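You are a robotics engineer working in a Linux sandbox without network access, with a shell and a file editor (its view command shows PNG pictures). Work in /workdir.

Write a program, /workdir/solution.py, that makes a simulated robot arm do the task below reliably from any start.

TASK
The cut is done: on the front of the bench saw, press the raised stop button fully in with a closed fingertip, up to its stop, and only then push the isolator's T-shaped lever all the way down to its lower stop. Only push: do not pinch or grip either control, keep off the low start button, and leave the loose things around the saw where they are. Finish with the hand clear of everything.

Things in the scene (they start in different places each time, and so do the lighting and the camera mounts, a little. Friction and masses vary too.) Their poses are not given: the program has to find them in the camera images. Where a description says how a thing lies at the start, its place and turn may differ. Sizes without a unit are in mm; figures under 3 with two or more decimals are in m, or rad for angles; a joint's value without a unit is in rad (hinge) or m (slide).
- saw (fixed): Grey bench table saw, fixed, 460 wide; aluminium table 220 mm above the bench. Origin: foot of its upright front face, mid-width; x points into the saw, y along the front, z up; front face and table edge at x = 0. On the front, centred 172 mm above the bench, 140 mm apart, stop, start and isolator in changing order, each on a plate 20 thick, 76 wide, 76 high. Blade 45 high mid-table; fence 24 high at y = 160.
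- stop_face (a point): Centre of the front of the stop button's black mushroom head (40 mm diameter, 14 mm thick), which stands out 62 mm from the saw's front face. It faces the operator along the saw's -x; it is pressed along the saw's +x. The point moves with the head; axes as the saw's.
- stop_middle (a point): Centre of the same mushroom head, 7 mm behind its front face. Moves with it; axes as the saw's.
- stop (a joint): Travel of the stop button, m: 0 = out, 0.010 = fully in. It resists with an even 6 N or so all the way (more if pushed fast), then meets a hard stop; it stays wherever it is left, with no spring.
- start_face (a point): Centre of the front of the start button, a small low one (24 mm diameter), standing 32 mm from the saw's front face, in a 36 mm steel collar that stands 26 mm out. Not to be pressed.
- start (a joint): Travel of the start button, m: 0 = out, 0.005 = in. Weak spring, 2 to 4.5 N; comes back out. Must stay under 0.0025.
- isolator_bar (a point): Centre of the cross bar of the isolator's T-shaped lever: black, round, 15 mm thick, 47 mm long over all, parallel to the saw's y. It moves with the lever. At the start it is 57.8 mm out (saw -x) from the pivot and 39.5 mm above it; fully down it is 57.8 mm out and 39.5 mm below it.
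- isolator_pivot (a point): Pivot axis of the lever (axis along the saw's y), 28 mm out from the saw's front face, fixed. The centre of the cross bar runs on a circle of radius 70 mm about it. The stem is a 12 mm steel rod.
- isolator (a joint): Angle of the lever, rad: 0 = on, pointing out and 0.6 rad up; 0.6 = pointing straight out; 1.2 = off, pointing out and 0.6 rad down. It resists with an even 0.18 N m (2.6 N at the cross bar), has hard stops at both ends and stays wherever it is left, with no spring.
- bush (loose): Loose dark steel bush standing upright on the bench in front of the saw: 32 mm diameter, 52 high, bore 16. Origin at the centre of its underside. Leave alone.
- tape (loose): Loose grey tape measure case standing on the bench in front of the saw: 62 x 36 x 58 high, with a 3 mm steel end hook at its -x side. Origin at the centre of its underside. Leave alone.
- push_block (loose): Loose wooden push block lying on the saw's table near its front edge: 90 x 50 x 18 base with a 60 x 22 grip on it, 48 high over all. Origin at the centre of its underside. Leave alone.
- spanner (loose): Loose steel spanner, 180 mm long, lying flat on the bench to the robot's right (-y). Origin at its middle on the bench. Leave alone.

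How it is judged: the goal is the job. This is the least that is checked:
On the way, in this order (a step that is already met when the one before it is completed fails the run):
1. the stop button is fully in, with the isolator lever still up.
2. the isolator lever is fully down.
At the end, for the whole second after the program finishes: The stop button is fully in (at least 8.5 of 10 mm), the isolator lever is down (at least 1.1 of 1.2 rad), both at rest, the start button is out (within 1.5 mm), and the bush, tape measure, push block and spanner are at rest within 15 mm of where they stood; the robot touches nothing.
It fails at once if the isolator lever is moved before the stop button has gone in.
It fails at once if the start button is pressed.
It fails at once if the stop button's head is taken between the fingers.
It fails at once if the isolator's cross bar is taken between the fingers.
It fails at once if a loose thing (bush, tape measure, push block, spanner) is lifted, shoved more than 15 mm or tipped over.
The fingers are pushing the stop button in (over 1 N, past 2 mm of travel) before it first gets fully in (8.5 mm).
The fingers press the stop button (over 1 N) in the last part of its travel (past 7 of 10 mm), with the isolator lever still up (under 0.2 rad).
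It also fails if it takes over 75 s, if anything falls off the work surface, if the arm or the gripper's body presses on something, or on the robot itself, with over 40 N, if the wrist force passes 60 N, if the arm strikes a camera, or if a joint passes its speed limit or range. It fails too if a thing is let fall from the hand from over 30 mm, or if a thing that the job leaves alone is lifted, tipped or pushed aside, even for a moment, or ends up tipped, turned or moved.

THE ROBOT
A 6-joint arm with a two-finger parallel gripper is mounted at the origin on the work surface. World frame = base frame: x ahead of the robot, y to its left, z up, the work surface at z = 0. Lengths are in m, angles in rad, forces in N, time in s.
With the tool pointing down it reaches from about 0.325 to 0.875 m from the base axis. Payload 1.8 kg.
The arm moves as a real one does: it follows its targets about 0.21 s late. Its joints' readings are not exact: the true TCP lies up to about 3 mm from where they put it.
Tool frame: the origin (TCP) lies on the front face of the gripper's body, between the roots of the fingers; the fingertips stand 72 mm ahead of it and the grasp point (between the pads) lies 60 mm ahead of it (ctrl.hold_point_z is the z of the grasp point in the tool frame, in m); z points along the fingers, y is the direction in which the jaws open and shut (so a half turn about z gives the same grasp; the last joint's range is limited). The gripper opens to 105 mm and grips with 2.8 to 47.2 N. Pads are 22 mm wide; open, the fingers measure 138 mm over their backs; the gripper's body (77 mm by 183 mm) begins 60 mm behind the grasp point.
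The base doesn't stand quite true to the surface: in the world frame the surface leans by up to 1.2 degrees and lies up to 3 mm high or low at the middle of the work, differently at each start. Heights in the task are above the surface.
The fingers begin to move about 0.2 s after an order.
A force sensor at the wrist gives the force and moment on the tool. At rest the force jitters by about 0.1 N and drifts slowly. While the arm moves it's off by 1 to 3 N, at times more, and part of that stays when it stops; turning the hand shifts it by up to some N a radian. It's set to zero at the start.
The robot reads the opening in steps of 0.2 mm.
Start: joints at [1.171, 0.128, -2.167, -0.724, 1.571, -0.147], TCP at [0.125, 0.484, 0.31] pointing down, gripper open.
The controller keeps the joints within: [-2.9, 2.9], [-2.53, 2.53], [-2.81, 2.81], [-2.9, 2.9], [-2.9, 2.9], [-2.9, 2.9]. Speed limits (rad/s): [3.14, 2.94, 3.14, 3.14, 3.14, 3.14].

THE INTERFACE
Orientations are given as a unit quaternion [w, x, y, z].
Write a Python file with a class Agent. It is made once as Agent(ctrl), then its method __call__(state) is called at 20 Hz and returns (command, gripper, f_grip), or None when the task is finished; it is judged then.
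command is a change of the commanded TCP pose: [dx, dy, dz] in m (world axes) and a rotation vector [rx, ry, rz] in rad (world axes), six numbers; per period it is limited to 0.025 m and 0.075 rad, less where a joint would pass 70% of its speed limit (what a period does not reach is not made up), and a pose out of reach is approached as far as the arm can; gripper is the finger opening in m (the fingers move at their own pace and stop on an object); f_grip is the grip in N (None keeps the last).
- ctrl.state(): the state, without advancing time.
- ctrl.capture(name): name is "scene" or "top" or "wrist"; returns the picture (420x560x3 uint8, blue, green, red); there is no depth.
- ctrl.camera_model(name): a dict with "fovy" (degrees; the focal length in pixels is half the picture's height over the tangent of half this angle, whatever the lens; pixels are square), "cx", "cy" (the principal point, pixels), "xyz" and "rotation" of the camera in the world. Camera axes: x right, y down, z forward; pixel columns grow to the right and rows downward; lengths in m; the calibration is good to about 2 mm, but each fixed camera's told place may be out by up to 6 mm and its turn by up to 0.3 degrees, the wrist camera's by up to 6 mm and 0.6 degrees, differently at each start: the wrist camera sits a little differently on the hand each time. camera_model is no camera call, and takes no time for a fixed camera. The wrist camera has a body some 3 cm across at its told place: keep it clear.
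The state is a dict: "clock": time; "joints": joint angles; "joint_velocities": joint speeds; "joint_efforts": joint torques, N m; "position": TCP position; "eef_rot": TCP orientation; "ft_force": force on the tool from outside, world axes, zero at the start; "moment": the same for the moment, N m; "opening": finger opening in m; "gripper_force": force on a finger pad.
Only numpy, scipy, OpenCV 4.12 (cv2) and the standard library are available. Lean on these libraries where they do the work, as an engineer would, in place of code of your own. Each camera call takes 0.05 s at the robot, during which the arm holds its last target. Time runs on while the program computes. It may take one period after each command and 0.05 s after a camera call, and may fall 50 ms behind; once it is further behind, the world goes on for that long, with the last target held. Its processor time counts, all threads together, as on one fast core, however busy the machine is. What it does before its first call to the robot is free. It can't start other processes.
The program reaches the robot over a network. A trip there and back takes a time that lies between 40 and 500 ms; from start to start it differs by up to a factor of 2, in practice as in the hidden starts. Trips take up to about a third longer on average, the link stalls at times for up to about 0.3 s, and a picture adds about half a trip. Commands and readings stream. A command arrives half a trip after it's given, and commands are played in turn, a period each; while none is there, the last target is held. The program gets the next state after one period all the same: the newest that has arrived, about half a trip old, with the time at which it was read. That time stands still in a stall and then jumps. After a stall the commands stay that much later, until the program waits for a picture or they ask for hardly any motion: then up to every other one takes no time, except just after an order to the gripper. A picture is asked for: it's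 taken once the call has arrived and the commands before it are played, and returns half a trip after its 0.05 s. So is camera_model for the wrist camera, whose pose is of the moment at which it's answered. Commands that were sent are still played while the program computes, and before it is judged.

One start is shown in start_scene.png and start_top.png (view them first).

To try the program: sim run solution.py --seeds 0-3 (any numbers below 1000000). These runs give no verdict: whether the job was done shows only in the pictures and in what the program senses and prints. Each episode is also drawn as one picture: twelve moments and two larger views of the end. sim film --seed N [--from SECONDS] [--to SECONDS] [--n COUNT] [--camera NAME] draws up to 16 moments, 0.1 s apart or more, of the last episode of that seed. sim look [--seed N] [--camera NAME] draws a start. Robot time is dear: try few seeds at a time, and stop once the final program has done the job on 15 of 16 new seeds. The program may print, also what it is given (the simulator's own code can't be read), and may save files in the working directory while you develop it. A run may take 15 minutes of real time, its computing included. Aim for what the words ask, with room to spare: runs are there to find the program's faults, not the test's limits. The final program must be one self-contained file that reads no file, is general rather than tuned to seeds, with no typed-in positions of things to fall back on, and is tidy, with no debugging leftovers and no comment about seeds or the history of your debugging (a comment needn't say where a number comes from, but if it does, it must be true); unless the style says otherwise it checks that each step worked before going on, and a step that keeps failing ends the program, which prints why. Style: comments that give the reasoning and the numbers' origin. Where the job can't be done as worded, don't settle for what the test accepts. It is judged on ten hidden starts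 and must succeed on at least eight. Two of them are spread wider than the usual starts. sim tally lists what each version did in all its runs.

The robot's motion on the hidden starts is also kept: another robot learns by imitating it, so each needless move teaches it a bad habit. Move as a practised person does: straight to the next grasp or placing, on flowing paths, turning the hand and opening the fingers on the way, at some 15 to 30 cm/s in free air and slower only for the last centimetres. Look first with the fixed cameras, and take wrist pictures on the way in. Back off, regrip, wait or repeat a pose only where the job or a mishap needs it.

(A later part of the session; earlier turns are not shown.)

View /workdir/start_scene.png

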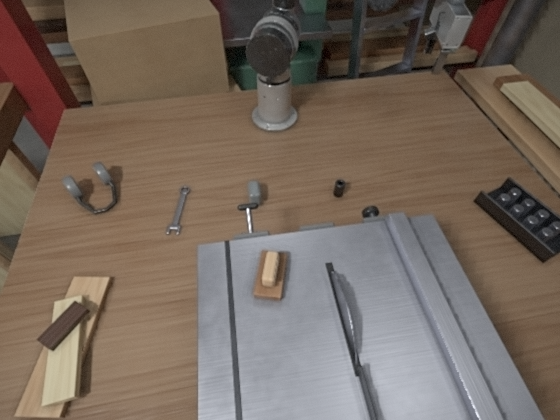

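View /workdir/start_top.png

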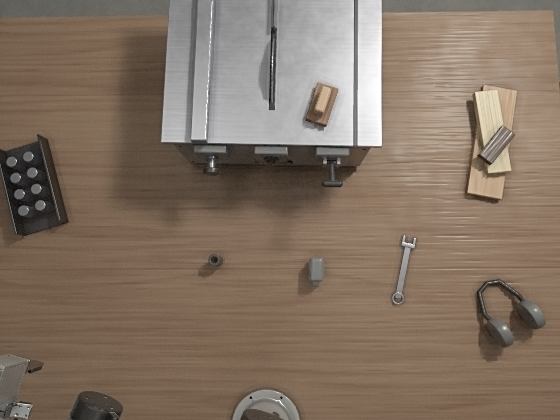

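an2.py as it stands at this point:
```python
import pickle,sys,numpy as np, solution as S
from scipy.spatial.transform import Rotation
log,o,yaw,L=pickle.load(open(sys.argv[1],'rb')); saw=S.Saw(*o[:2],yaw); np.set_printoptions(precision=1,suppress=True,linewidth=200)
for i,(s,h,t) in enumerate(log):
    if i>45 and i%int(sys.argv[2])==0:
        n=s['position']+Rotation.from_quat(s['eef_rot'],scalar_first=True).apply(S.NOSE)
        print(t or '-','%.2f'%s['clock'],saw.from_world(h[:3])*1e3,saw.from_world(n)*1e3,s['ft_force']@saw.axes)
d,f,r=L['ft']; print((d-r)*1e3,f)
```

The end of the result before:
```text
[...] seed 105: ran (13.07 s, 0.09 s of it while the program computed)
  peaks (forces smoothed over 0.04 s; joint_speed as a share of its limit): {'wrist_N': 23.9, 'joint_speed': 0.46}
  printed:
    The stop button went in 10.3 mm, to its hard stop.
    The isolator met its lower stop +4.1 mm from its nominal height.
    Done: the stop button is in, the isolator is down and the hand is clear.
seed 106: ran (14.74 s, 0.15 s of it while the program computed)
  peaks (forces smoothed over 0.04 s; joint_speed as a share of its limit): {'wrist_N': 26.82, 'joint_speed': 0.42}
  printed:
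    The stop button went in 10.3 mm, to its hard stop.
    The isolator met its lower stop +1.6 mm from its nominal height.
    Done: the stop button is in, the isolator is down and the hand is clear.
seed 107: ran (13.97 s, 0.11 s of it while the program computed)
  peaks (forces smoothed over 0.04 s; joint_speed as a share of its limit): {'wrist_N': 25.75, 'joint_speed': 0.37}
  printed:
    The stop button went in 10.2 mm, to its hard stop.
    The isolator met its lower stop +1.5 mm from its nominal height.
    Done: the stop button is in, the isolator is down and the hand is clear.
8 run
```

```bash
cd /workdir; sim film --seed 103 --from 3 --to 18 --n 16 --camera wrist; cat > ends.py <<'E'
import cv2,numpy as np,glob,sys
T=[]
for s in range(int(sys.argv[1]),int(sys.argv[1])+8):
    im=cv2.imread(sorted(glob.glob(f'pics/film_*_{s}.png'))[-1])[675:]; T.append(cv2.resize(im,(960,360)))
cv2.imwrite('e.png',np.hstack([np.vstack(T[:4]),np.vstack(T[4:])]))
E
python3 ends.py 100; cp pics/$(ls -t pics | grep part | head -1) p.png
```

View /workdir/p.png

View /workdir/e.png

```text
picture: /workdir/pics/part_1_103.png
```

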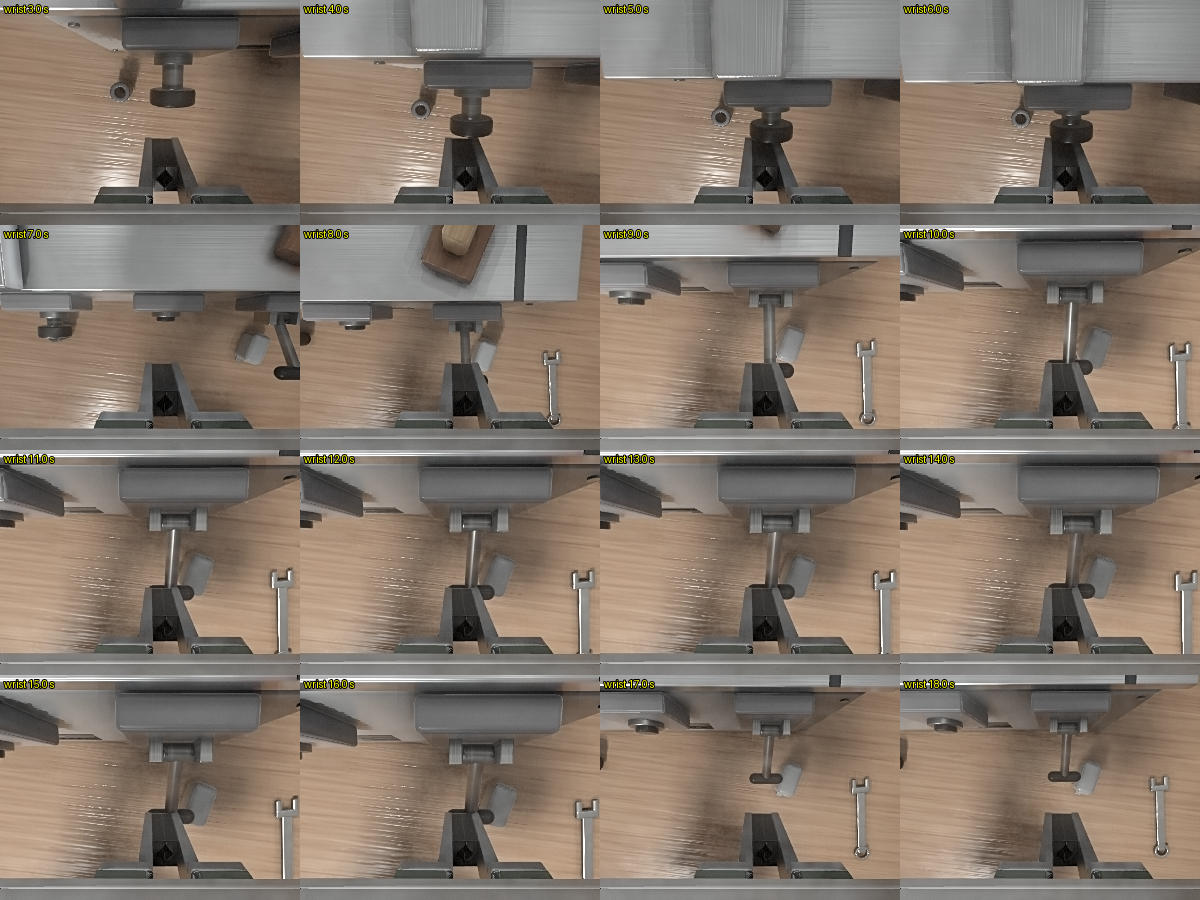

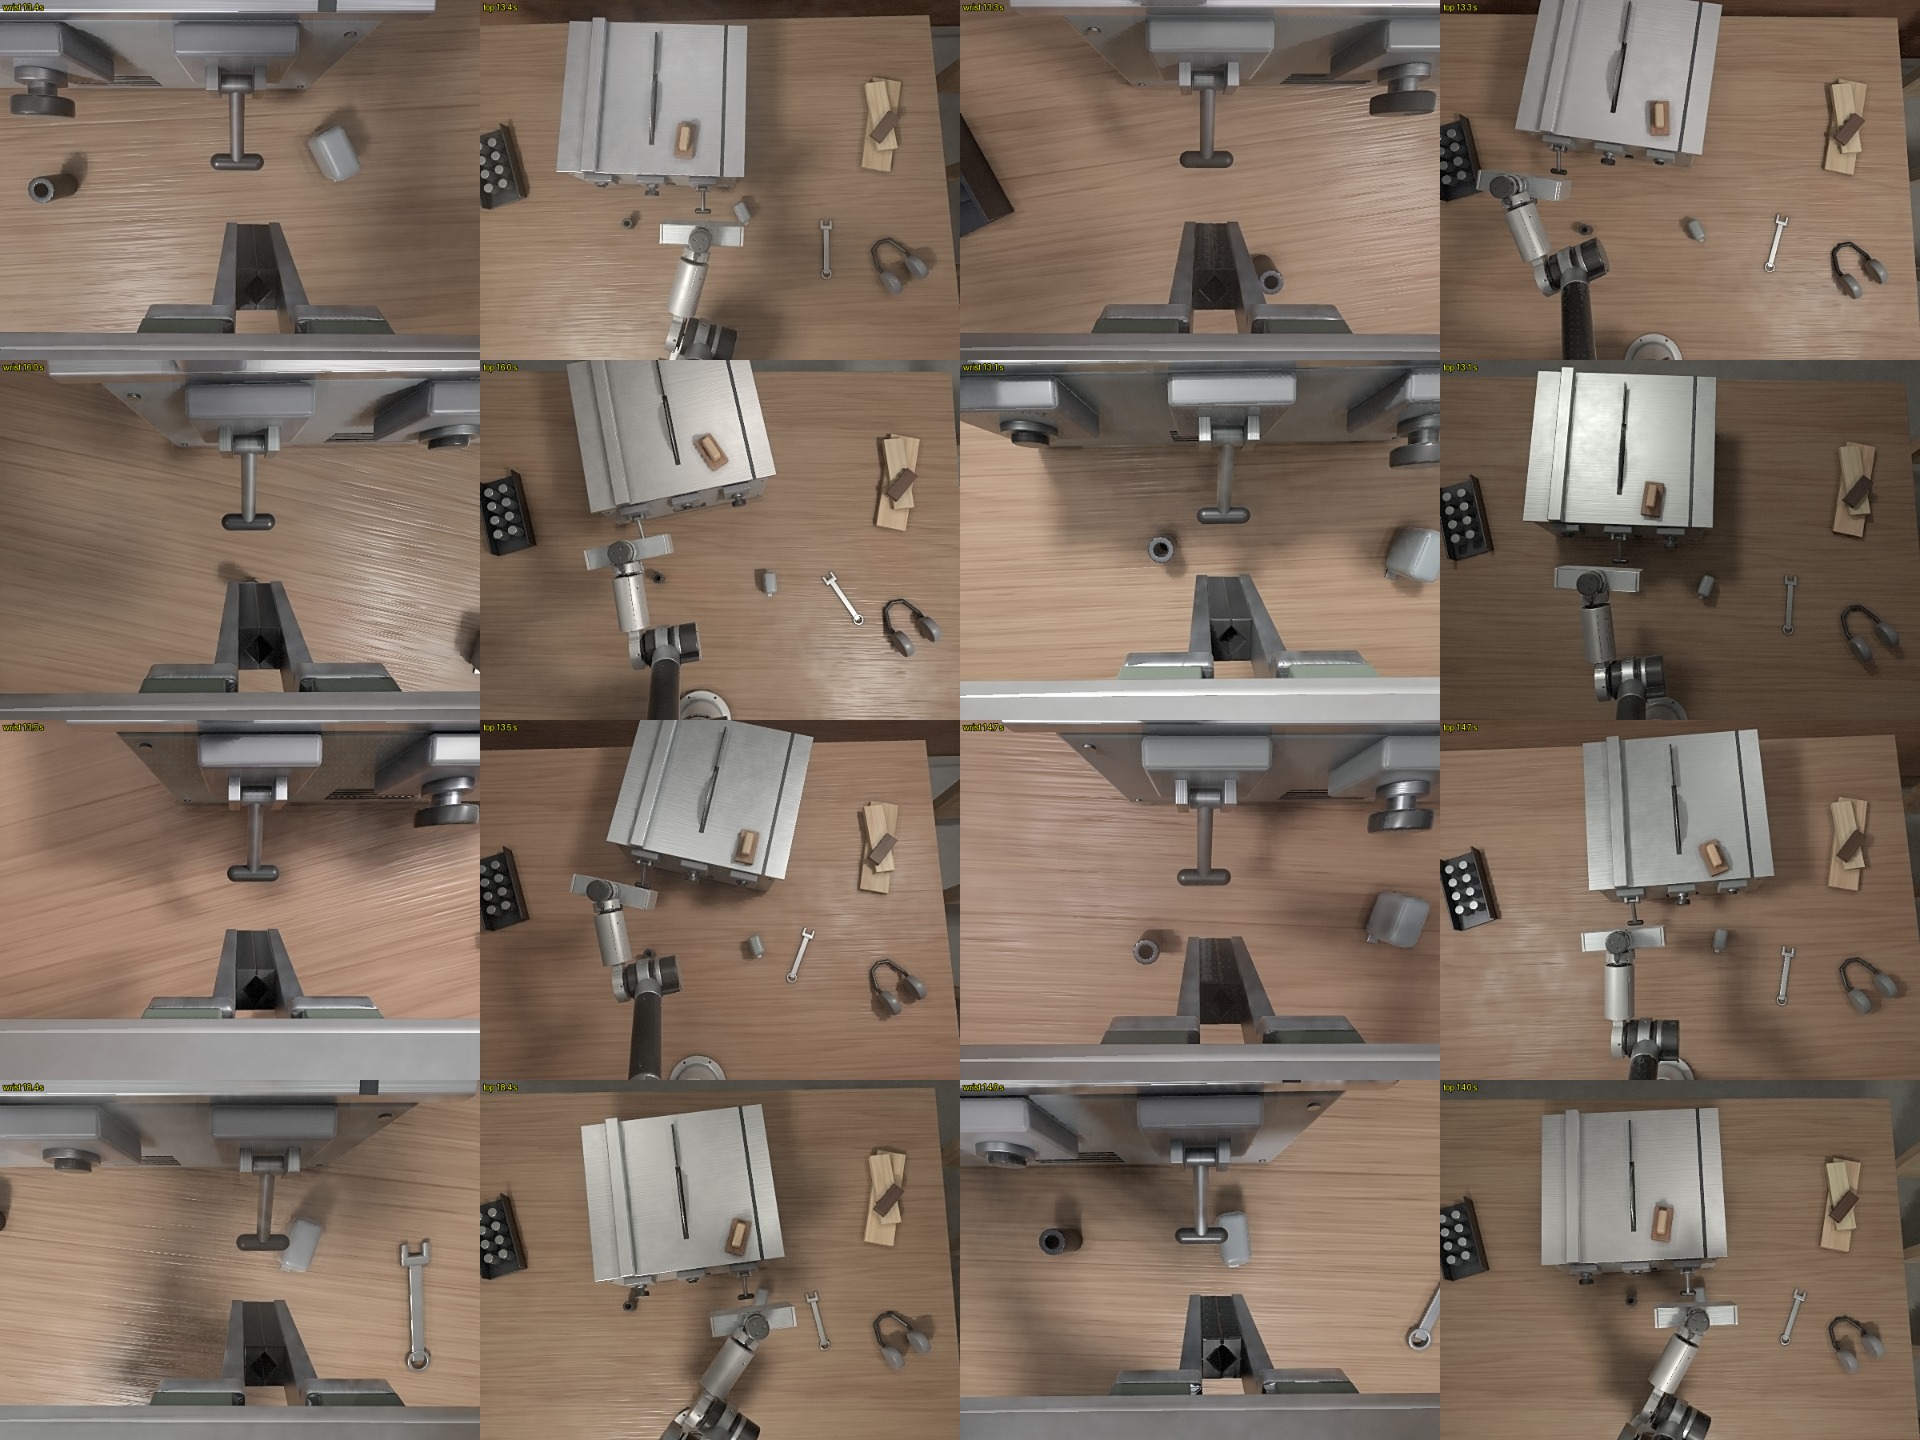

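```bash
cd /workdir; cat solution.py wrap.txt > dev.py; sim run dev.py --seeds 103 | grep -v drawn;  sim run dev.py --seeds 101 | grep -v drawn; sed -i 's/print((d-r)\*1e3,f)/print(r,(d-(r or d[0]))*1e3,f)/' an2.py; for f in $(ls -t logs/* | head -2); do python3 an2.py $f 1 | awk '$2>6.8 || NF>20' | awk 'NR<55 || NR%6==0 || NF>20'; done
```

```text
seed 103: ran (18.38 s, 0.12 s of it while the program computed)
  peaks (forces smoothed over 0.04 s; joint_speed as a share of its limit): {'wrist_N': 26.6, 'joint_speed': 0.31}
  printed:
      push end t=5.61 depth-clear 0.6 pitch 85
    The stop button went in 10.6 mm, to its hard stop.
      push end t=15.71 depth-clear 16.3 pitch 80
    The isolator met its lower stop -2.8 mm from its nominal height.
    Done: the stop button is in, the isolator is down and the hand is clear.
       472_12 0.12 0.14 -0.14
1 run
seed 101: ran (16.01 s, 0.11 s of it while the program computed)
  peaks (forces smoothed over 0.04 s; joint_speed as a share of its limit): {'wrist_N': 20.38, 'joint_speed': 0.34}
  printed:
      push end t=6.73 depth-clear 0.7 pitch 60
    The stop button went in 10.7 mm, to its hard stop.
      push end t=13.26 depth-clear 3.9 pitch 80
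    The isolator met its lower stop -2.9 mm from its nominal height.
    Done: the stop button is in, the isolator is down and the hand is clear.
       619_46 0.22 -0.14 0.14
1 run
- 6.84 [ -57.3 -139.5  174.4] [ -50.1 -140.1  171.9] [-11.9   2.3   7.4]
- 6.86 [ -60.6 -138.4  177.2] [ -50.1 -140.1  171.9] [-12.3   2.5   7.3]
- 6.91 [ -63.3 -136.2  180.8] [ -50.1 -140.1  171.9] [-13.3   2.5   7.6]
- 6.99 [ -65.5 -132.8  185.3] [ -50.1 -140.2  171.8] [-15.2   3.1   8.7]
- 7.04 [ -67.2 -127.6  190.5] [ -50.1 -140.2  171.8] [-16.2   3.2   9. ]
- 7.09 [ -68.4 -120.7  196.1] [ -50.  -140.2  171.8] [-16.5   3.5   9.2]
- 7.16 [ -69.1 -112.   202. ] [ -50.  -140.2  171.8] [-16.6   3.3   9.4]
- 7.20 [ -69.5 -101.5  208. ] [ -50.  -140.2  171.8] [-16.7   3.4   9.2]
- 7.26 [-69.5 -89.4 213.9] [ -50.1 -140.1  171.7] [-11.5   1.5  11. ]
- 7.31 [-69.2 -76.5 219.4] [ -51.5 -139.5  170.7] [ 1.4 -0.1  0.5]
- 7.35 [-68.7 -63.4 224.2] [ -53.8 -138.7  170.2] [0.8 0.1 0.1]
- 7.38 [-68.1 -50.1 228.6] [ -55.9 -138.2  170.7] [ 1.  -0.2  0.1]
- 7.42 [-67.4 -36.7 232.5] [ -58.  -137.8  172.1] [ 0.6 -0.9  0. ]
- 7.50 [-66.6 -23.2 236. ] [ -61.9 -134.2  178.5] [ 1.2 -1.  -0.3]
- 7.55 [-65.8  -9.6 239.2] [ -63.4 -129.9  183.7] [ 0.9 -1.1  0.6]
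- 7.61 [-64.9   4.1 242. ] [ -64.6 -122.7  190.7] [ 1.5 -0.7  1.3]
- 7.66 [-63.9  17.8 244.5] [ -65.5 -114.3  196.6] [ 0.9 -1.2  0.6]
- 7.71 [-62.8  31.5 246.6] [ -66.6 -104.   202.1] [1.6 0.4 0.5]
- 7.72 [-61.8  44.4 248.4] [ -66.9 -100.3  203.9] [ 1.3 -0.1  0.3]
- 7.78 [-60.8  56.5 249.7] [-68.1 -88.1 208.6] [ 0.9 -0.9  0.5]
- 7.85 [-59.8  68.  250.8] [-68.3 -69.2 216.1] [1.3 0.  0. ]
- 7.89 [-58.8  78.6 251.5] [-67.9 -58.5 220.3] [ 1.3 -1.2  0.5]
- 7.96 [-57.9  88.5 252. ] [-67.  -41.  226.1] [-0.4  0.3  0.5]
- 8.01 [-57.   97.7 252.2] [-66.3 -27.6 229.8] [1.4 0.2 1. ]
- 8.06 [-56.1 106.  252.1] [-65.6 -14.1 233. ] [1.8 0.2 0.2]
- 8.11 [-55.3 113.6 251.8] [-64.7  -0.6 235.9] [1.5 0.  0.7]
- 8.15 [-54.5 120.3 251.3] [-64.   10.7 238.1] [ 1.3 -0.3  0.8]
- 8.18 [-53.8 126.3 250.5] [-63.4  19.6 239.6] [ 1.5 -1.1  0.9]
- 8.23 [-53.2 131.3 249.4] [-62.5  32.6 241.7] [1.2 0.3 0.5]
- 8.30 [-52.7 135.5 248. ] [-61.2  49.1 243.9] [ 1.9 -0.7  0.2]
- 8.34 [-52.6 138.5 246.1] [-60.5  58.9 244.9] [ 2.6 -0.3  0.3]
- 8.41 [-53.  139.8 243.8] [-59.3  73.5 246. ] [ 2.7  0.3 -0.2]
- 8.45 [-54.2 140.  241.8] [-58.6  82.  246.4] [ 2.3 -0.5  0.2]
push 8.49 [-55.5 140.  240.1] [-58.   89.9 246.8] [ 1.9 -0.8 -0.4]
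push 8.53 [-56.9 140.  238.3] [-57.5  95.9 247.2] [ 1.3 -0.2 -0.4]
push 8.57 [-58.3 140.  236.5] [-56.6 104.2 248.1] [1.4 0.2 0.5]
push 8.66 [-59.7 140.  234.8] [-55.2 116.4 250.1] [ 1.4 -0.4 -0.2]
push 8.70 [-61.1 140.  233. ] [-54.5 121.6 250.7] [ 2.  -0.2  0.9]
push 8.76 [-62.4 140.  231.2] [-53.8 127.9 250.1] [ 1.8 -0.4  1.1]
push 8.81 [-63.8 140.  229.5] [-54.  132.3 247.9] [ 1.6 -0.2  1.2]
push 8.84 [-65.2 140.  227.7] [-54.3 134.5 245.9] [ 1.8 -0.2  0.5]
push 8.84 [-66.6 140.  225.9] [-54.3 134.5 245.9] [ 1.8 -0.2  0.5]
push 8.84 [-68.  140.  224.2] [-54.3 134.5 245.9] [ 1.8 -0.2  0.5]
push 8.84 [-69.3 140.  222.4] [-54.3 134.5 245.9] [ 1.8 -0.2  0.5]
push 8.84 [-70.7 140.  220.6] [-54.3 134.5 245.9] [ 1.8 -0.2  0.5]
push 8.84 [-72.  140.  218.9] [-54.3 134.5 245.9] [ 1.8 -0.2  0.5]
push 9.16 [-73.3 140.  217.1] [-58.  139.5 236.5] [ 1.6 -0.3 -0.1]
push 9.21 [-74.4 140.  215.4] [-59.2 139.5 235.1] [ 1.5 -0.2  0.1]
push 9.26 [-75.5 140.  213.7] [-59.8 139.6 234.3] [ 1.4 -0.5  0.2]
push 9.31 [-76.7 140.  211.8] [-60.2 139.7 233.9] [ 1.4 -0.2 -0.1]
push 9.33 [-77.9 140.  209.6] [-60.3 139.7 233.8] [ 1.7 -0.4 -0. ]
push 9.38 [-79.1 140.  207.2] [-60.8 139.7 233.3] [ 1.7 -0.2  0.1]
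push 9.44 [-80.4 140.  204.5] [-61.9 139.8 232.1] [ 1.3 -0.3  0.1]
push 9.51 [-81.7 140.  201.4] [-63.5 139.9 230. ] [ 1.9 -0.2  0.3]
push 9.79 [-86.9 140.  178.3] [-71.2 140.2 219.8] [ 1.4 -0.6  1.2]
push 10.10 [-85.8 140.  160.2] [-78.5 140.4 208.3] [-1.5 -3.8  5.2]
push 10.40 [-82.6 140.  149. ] [-85.9 140.5 187.4] [-2.4 -3.8  4. ]
push 10.70 [-80.1 140.  143.2] [-86.9 140.6 165.4] [-0.5 -3.1  1.9]
push 11.00 [-79.3 140.  141.7] [-84.6 140.7 154.6] [-0.2 -1.7  2.4]
push 11.31 [-78.9 140.  140.8] [-83.4 140.9 143. ] [ 2.9 -0.4  4. ]
push 11.58 [-78.4 140.  140. ] [-81.3 140.8 140.9] [-1.  -0.3  1.9]
push 11.91 [-78.2 140.  139.5] [-79.6 140.8 140.8] [-2.1 -0.2  1.7]
push 12.21 [-77.8 140.  138.7] [-78.9 140.7 140. ] [-2.9 -0.2  1.1]
push 12.48 [-77.5 140.  138.2] [-78.1 140.1 139.6] [-1.9  2.   1.7]
push 12.81 [-77.1 140.  137.6] [-77.4 139.9 139. ] [-0.2  0.   2.1]
push 13.10 [-76.9 140.  137. ] [-77.1 139.9 138.5] [-3.1  0.3  5.8]
- 13.39 [-82.5 140.  150.8] [-76.9 139.9 138.2] [-8.2  0.2 11.3]
- 13.70 [-101.5  140.   196.8] [-76.8 139.9 138.1] [-11.4   0.5  14.6]
- 13.99 [-111.3  140.   220.8] [-82.6 140.  161.2] [ 1.5 -0.9 -0.6]
- 14.31 [-111.8  140.   222. ] [-98.2 139.4 207.3] [ 1.4 -0.4  0.6]
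-0.12198223391841186 [-22.8 -14.2 -13.  -12.3 -12.  -11.9 -11.5 -10.5  -8.8  -7.2  -5.9  -4.3  -2.5  -1.2   0.    1.2   2.5   4.3   5.8   7.7  10.   12.6  16.   19.3] [1.5 0.9 1.  1.  0.8 1.1 1.2 0.9 1.4 1.3 1.4 1.1 1.6 1.5 1.8 3.2 4.1 4.  3.4 3.2 3.2 2.6 1.5 1.4]
- 6.85 [-57.6 -97.7 252.2] [-68.3  42.7 227. ] [-1.9 -0.8  0.4]
- 6.90 [ -56.7 -106.   252.1] [-67.5  29.5 230.8] [-0.7 -0.6 -0.3]
- 6.96 [ -55.9 -113.6  251.8] [-66.5  13.8 234.8] [-0.2 -0.1 -0.8]
- 7.00 [ -55.1 -120.3  251.3] [-65.7   2.6 237.3] [-0.5 -1.1 -0.3]
- 7.07 [ -54.4 -126.3  250.5] [-64.5 -15.3 240.7] [-1.   0.2  0.1]
- 7.12 [ -53.8 -131.3  249.4] [-63.6 -28.5 243.4] [-1.1 -0.5  0.7]
- 7.17 [ -53.3 -135.5  248. ] [-62.6 -41.2 246.5] [-1.1 -0.9  0.4]
- 7.21 [ -53.2 -138.5  246.1] [-61.8 -51.3 248.8] [-0.6 -1.3  0. ]
- 7.27 [ -53.7 -139.8  243.8] [-60.7 -64.8 250.9] [-0.8 -0.9  0.1]
- 7.32 [ -54.8 -140.   241.8] [-59.8 -75.5 251.9] [-0.  -1.9  0.8]
push 7.35 [ -56.1 -140.   240.1] [-59.3 -82.2 252.2] [-0.  -1.6 -0. ]
push 7.40 [ -57.5 -140.   238.3] [-58.6 -91.7 252.3] [-0.1 -0.6 -0.5]
push 7.47 [ -58.9 -140.   236.5] [ -57.6 -103.2  252.2] [-1.  -0.3 -0.1]
push 7.52 [ -60.3 -140.   234.8] [ -57.  -110.8  251.6] [-0.6 -0.4  0.3]
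push 7.57 [ -61.7 -140.   233. ] [ -56.5 -117.4  250.6] [-0.9 -1.4  0.3]
push 7.60 [ -63.  -140.   231.2] [ -56.2 -121.3  249.7] [-0.8 -1.5  0.2]
push 7.66 [ -64.4 -140.   229.5] [ -56.  -127.1  247.4] [-1.  -1.4 -0. ]
push 7.72 [ -65.8 -140.   227.7] [ -55.4 -132.1  245.7] [-0.7 -1.3 -0.5]
push 7.75 [ -67.2 -140.   225.9] [ -55.2 -134.2  244.6] [-0.6 -1.3 -0. ]
push 7.82 [ -68.6 -140.   224.2] [ -54.6 -137.6  243.3] [-1.  -0.9  0.1]
push 7.87 [ -69.9 -140.   222.4] [ -53.9 -139.8  243.4] [-0.8 -0.8  0.1]
push 7.92 [ -71.3 -140.   220.6] [ -53.9 -141.2  243.3] [-0.7 -0.9  0.9]
push 7.96 [ -72.6 -140.   218.9] [ -54.9 -141.4  241.9] [-0.3 -1.1  0.4]
push 8.01 [ -73.9 -140.   217.1] [ -56.7 -141.2  239.6] [-0.9 -0.9  0.3]
push 8.05 [ -75.  -140.   215.4] [ -58.2 -140.9  237.7] [-0.8 -1.   0.3]
push 8.08 [ -76.1 -140.   213.7] [ -59.4 -140.7  236.2] [-1.5 -1.   0.1]
push 8.16 [ -77.3 -140.   211.8] [ -61.8 -140.5  233. ] [-0.8 -0.9  0.2]
push 8.20 [ -78.5 -140.   209.6] [ -63.2 -140.4  231.3] [-1.1 -1.2  0.3]
push 8.25 [ -79.7 -140.   207.2] [ -64.7 -140.3  229.2] [-1.  -1.1  0. ]
push 8.32 [ -81.  -140.   204.5] [ -66.7 -140.2  226.6] [-1.  -0.9 -0.2]
push 8.37 [ -82.3 -140.   201.4] [ -68.2 -140.2  224.7] [-1.3 -1.3  0.3]
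push 8.41 [ -83.6 -140.   198. ] [ -69.4 -140.2  223.1] [-1.1 -0.6  0.4]
push 8.45 [ -84.8 -140.   194.1] [ -70.5 -140.2  221.6] [-0.9 -1.1  0.4]
push 8.49 [ -85.8 -140.   190.1] [ -71.6 -140.2  220.1] [-0.7 -0.8  0.2]
push 8.57 [ -86.6 -140.   186.1] [ -73.2 -140.2  217.8] [-0.9  0.3  2.7]
push 8.60 [ -87.2 -140.   182.2] [ -73.9 -140.3  216.8] [-1.5  0.9  3.9]
push 8.65 [ -87.5 -140.   178.3] [ -75.1 -140.3  215. ] [-2.1  0.7  3.2]
push 8.72 [ -87.7 -140.   174.5] [ -76.9 -140.2  212.2] [-3.5  0.9  4.4]
push 8.77 [ -87.6 -140.   170.7] [ -78.2 -140.3  209.9] [-4.   1.3  4.6]
push 8.81 [ -87.4 -140.   167.1] [ -79.4 -140.3  207.8] [-4.9  1.6  4.6]
push 8.86 [ -87.1 -140.   164.3] [ -80.8 -140.3  204.9] [-6.2  1.4  5.2]
push 8.91 [ -86.7 -140.   162. ] [ -82.3 -140.3  201.7] [-7.5  1.9  5.8]
push 8.96 [ -86.4 -140.   160.2] [ -83.7 -140.3  198.2] [-8.7  1.7  6. ]
push 9.01 [ -86.1 -140.   158.7] [ -85.  -140.3  194.4] [-8.7  1.1  6.1]
push 9.01 [ -85.8 -140.   157.6] [ -85.  -140.3  194.4] [-8.7  1.1  6.1]
push 9.12 [ -85.6 -140.   156.7] [ -86.7 -140.4  186.2] [-5.9  0.5  3.2]
push 9.16 [ -85.4 -140.   155.9] [ -87.2 -140.4  183. ] [-5.8  0.4  2.4]
push 9.21 [ -85.3 -140.   155.4] [ -87.6 -140.4  179.1] [-5.5 -0.4  2.7]
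push 9.26 [ -85.2 -140.   154.9] [ -87.9 -140.4  175.2] [-4.6 -0.3  2.6]
push 9.32 [ -85.1 -140.   154.5] [ -88.  -140.3  170.8] [-4.8 -0.5  2.4]
push 9.34 [ -85.  -140.   154.2] [ -88.  -140.3  169. ] [-4.4 -0.5  2.2]
push 9.39 [ -84.9 -140.   154. ] [ -87.8 -140.3  165.8] [-3.9 -0.6  1.3]
push 9.47 [ -84.8 -140.   153.8] [ -87.5 -140.4  162. ] [-1.9 -0.3  1.8]
push 9.51 [ -84.8 -140.   153.6] [ -87.2 -140.4  160.3] [-1.9  0.3  1.5]
push 9.82 [ -84.5 -140.   152.8] [ -86.  -141.4  155.3] [-2.4  1.5  2.5]
push 10.12 [ -84.4 -140.   152.2] [ -85.2 -141.3  153.9] [-3.3 -1.9  1.8]
push 10.41 [ -84.1 -140.   151.6] [ -84.4 -140.4  153. ] [-2.4 -2.9  1.9]
push 10.71 [ -83.9 -140.   150.7] [ -84.1 -140.2  152.2] [-2.6 -3.   2.1]
push 11.01 [ -83.6 -140.   150. ] [ -83.8 -140.2  151.3] [-2.5 -3.   2. ]
push 11.31 [ -83.3 -140.   149.1] [ -83.7 -140.   150.5] [-0.8 -3.5  2.6]
push 11.60 [ -83.  -140.   148.3] [ -83.4 -139.9  149.6] [-0.8 -3.2  2.7]
push 11.92 [ -82.6 -140.   147.5] [ -83.1 -139.9  148.7] [ 0.1 -2.8  3.1]
push 12.20 [ -82.3 -140.   146.6] [ -82.9 -139.9  147.9] [ 0.2 -3.   3.2]
push 12.52 [ -81.9 -140.   145.8] [ -82.6 -139.8  147. ] [ 0.3 -3.   3.1]
push 12.82 [ -81.5 -140.   144.9] [ -82.3 -139.8  146.1] [ 0.6 -2.8  3. ]
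push 13.12 [ -81.1 -140.   144.1] [ -82.  -139.7  145.1] [ 0.5 -2.8  3.4]
push 13.42 [ -80.7 -140.   143.3] [ -81.8 -139.6  144.2] [ 0.2 -2.7  3.2]
push 13.72 [ -80.3 -140.   142.4] [ -81.5 -139.6  143.3] [ 0.6 -3.1  3.4]
push 14.02 [ -79.9 -140.   141.6] [ -81.3 -139.4  142.3] [ 0.3 -3.2  3.3]
push 14.31 [ -79.4 -140.   140.7] [ -80.8 -139.4  141.3] [-1.3 -1.9  2.7]
push 14.61 [ -79.  -140.   139.9] [ -80.1 -139.6  140.7] [-2.4 -1.6  2.1]
push 14.92 [ -78.6 -140.   139.1] [ -79.4 -139.9  140.2] [-2.7 -1.1  1.8]
push 15.21 [ -78.1 -140.   138.2] [ -78.9 -140.   139.5] [-3.  -1.3  1.8]
push 15.50 [ -77.7 -140.   137.4] [ -78.4 -140.   138.7] [-3.7 -1.2  2.7]
- 15.81 [ -80.9 -140.   145.4] [ -78.1 -140.2  138.2] [-10.8   1.3  10.8]
- 16.11 [ -99.4 -140.   190.3] [ -77.9 -140.3  138. ] [-15.8   4.3  15.8]
- 16.40 [-111.2 -140.   218.8] [ -86.6 -136.4  157.6] [-0.4 -0.7  0.2]
- 16.70 [-112.5 -140.   222.1] [-101.7 -137.5  202.7] [-0.9 -0.2 -0.3]
None [ 0.   1.   2.4  2.5  2.6  3.8  5.8  7.4  8.6 11.4 12.8 14.6 16.8 18.5 19.8 21.1 22.4 24.3 25.2 26.8 29.2 31.2 33.2 35.7 38.6 41.8] [-0.8 -0.4 -0.5 -0.4  0.3  0.1 -0.3 -0.2 -0.9 -0.3 -0.5 -0.6 -0.8 -0.6 -0.3 -0.2 -0.3  1.6  2.1  1.2  1.4  1.2  0.6  0.3 -0.1 -0.6]
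```

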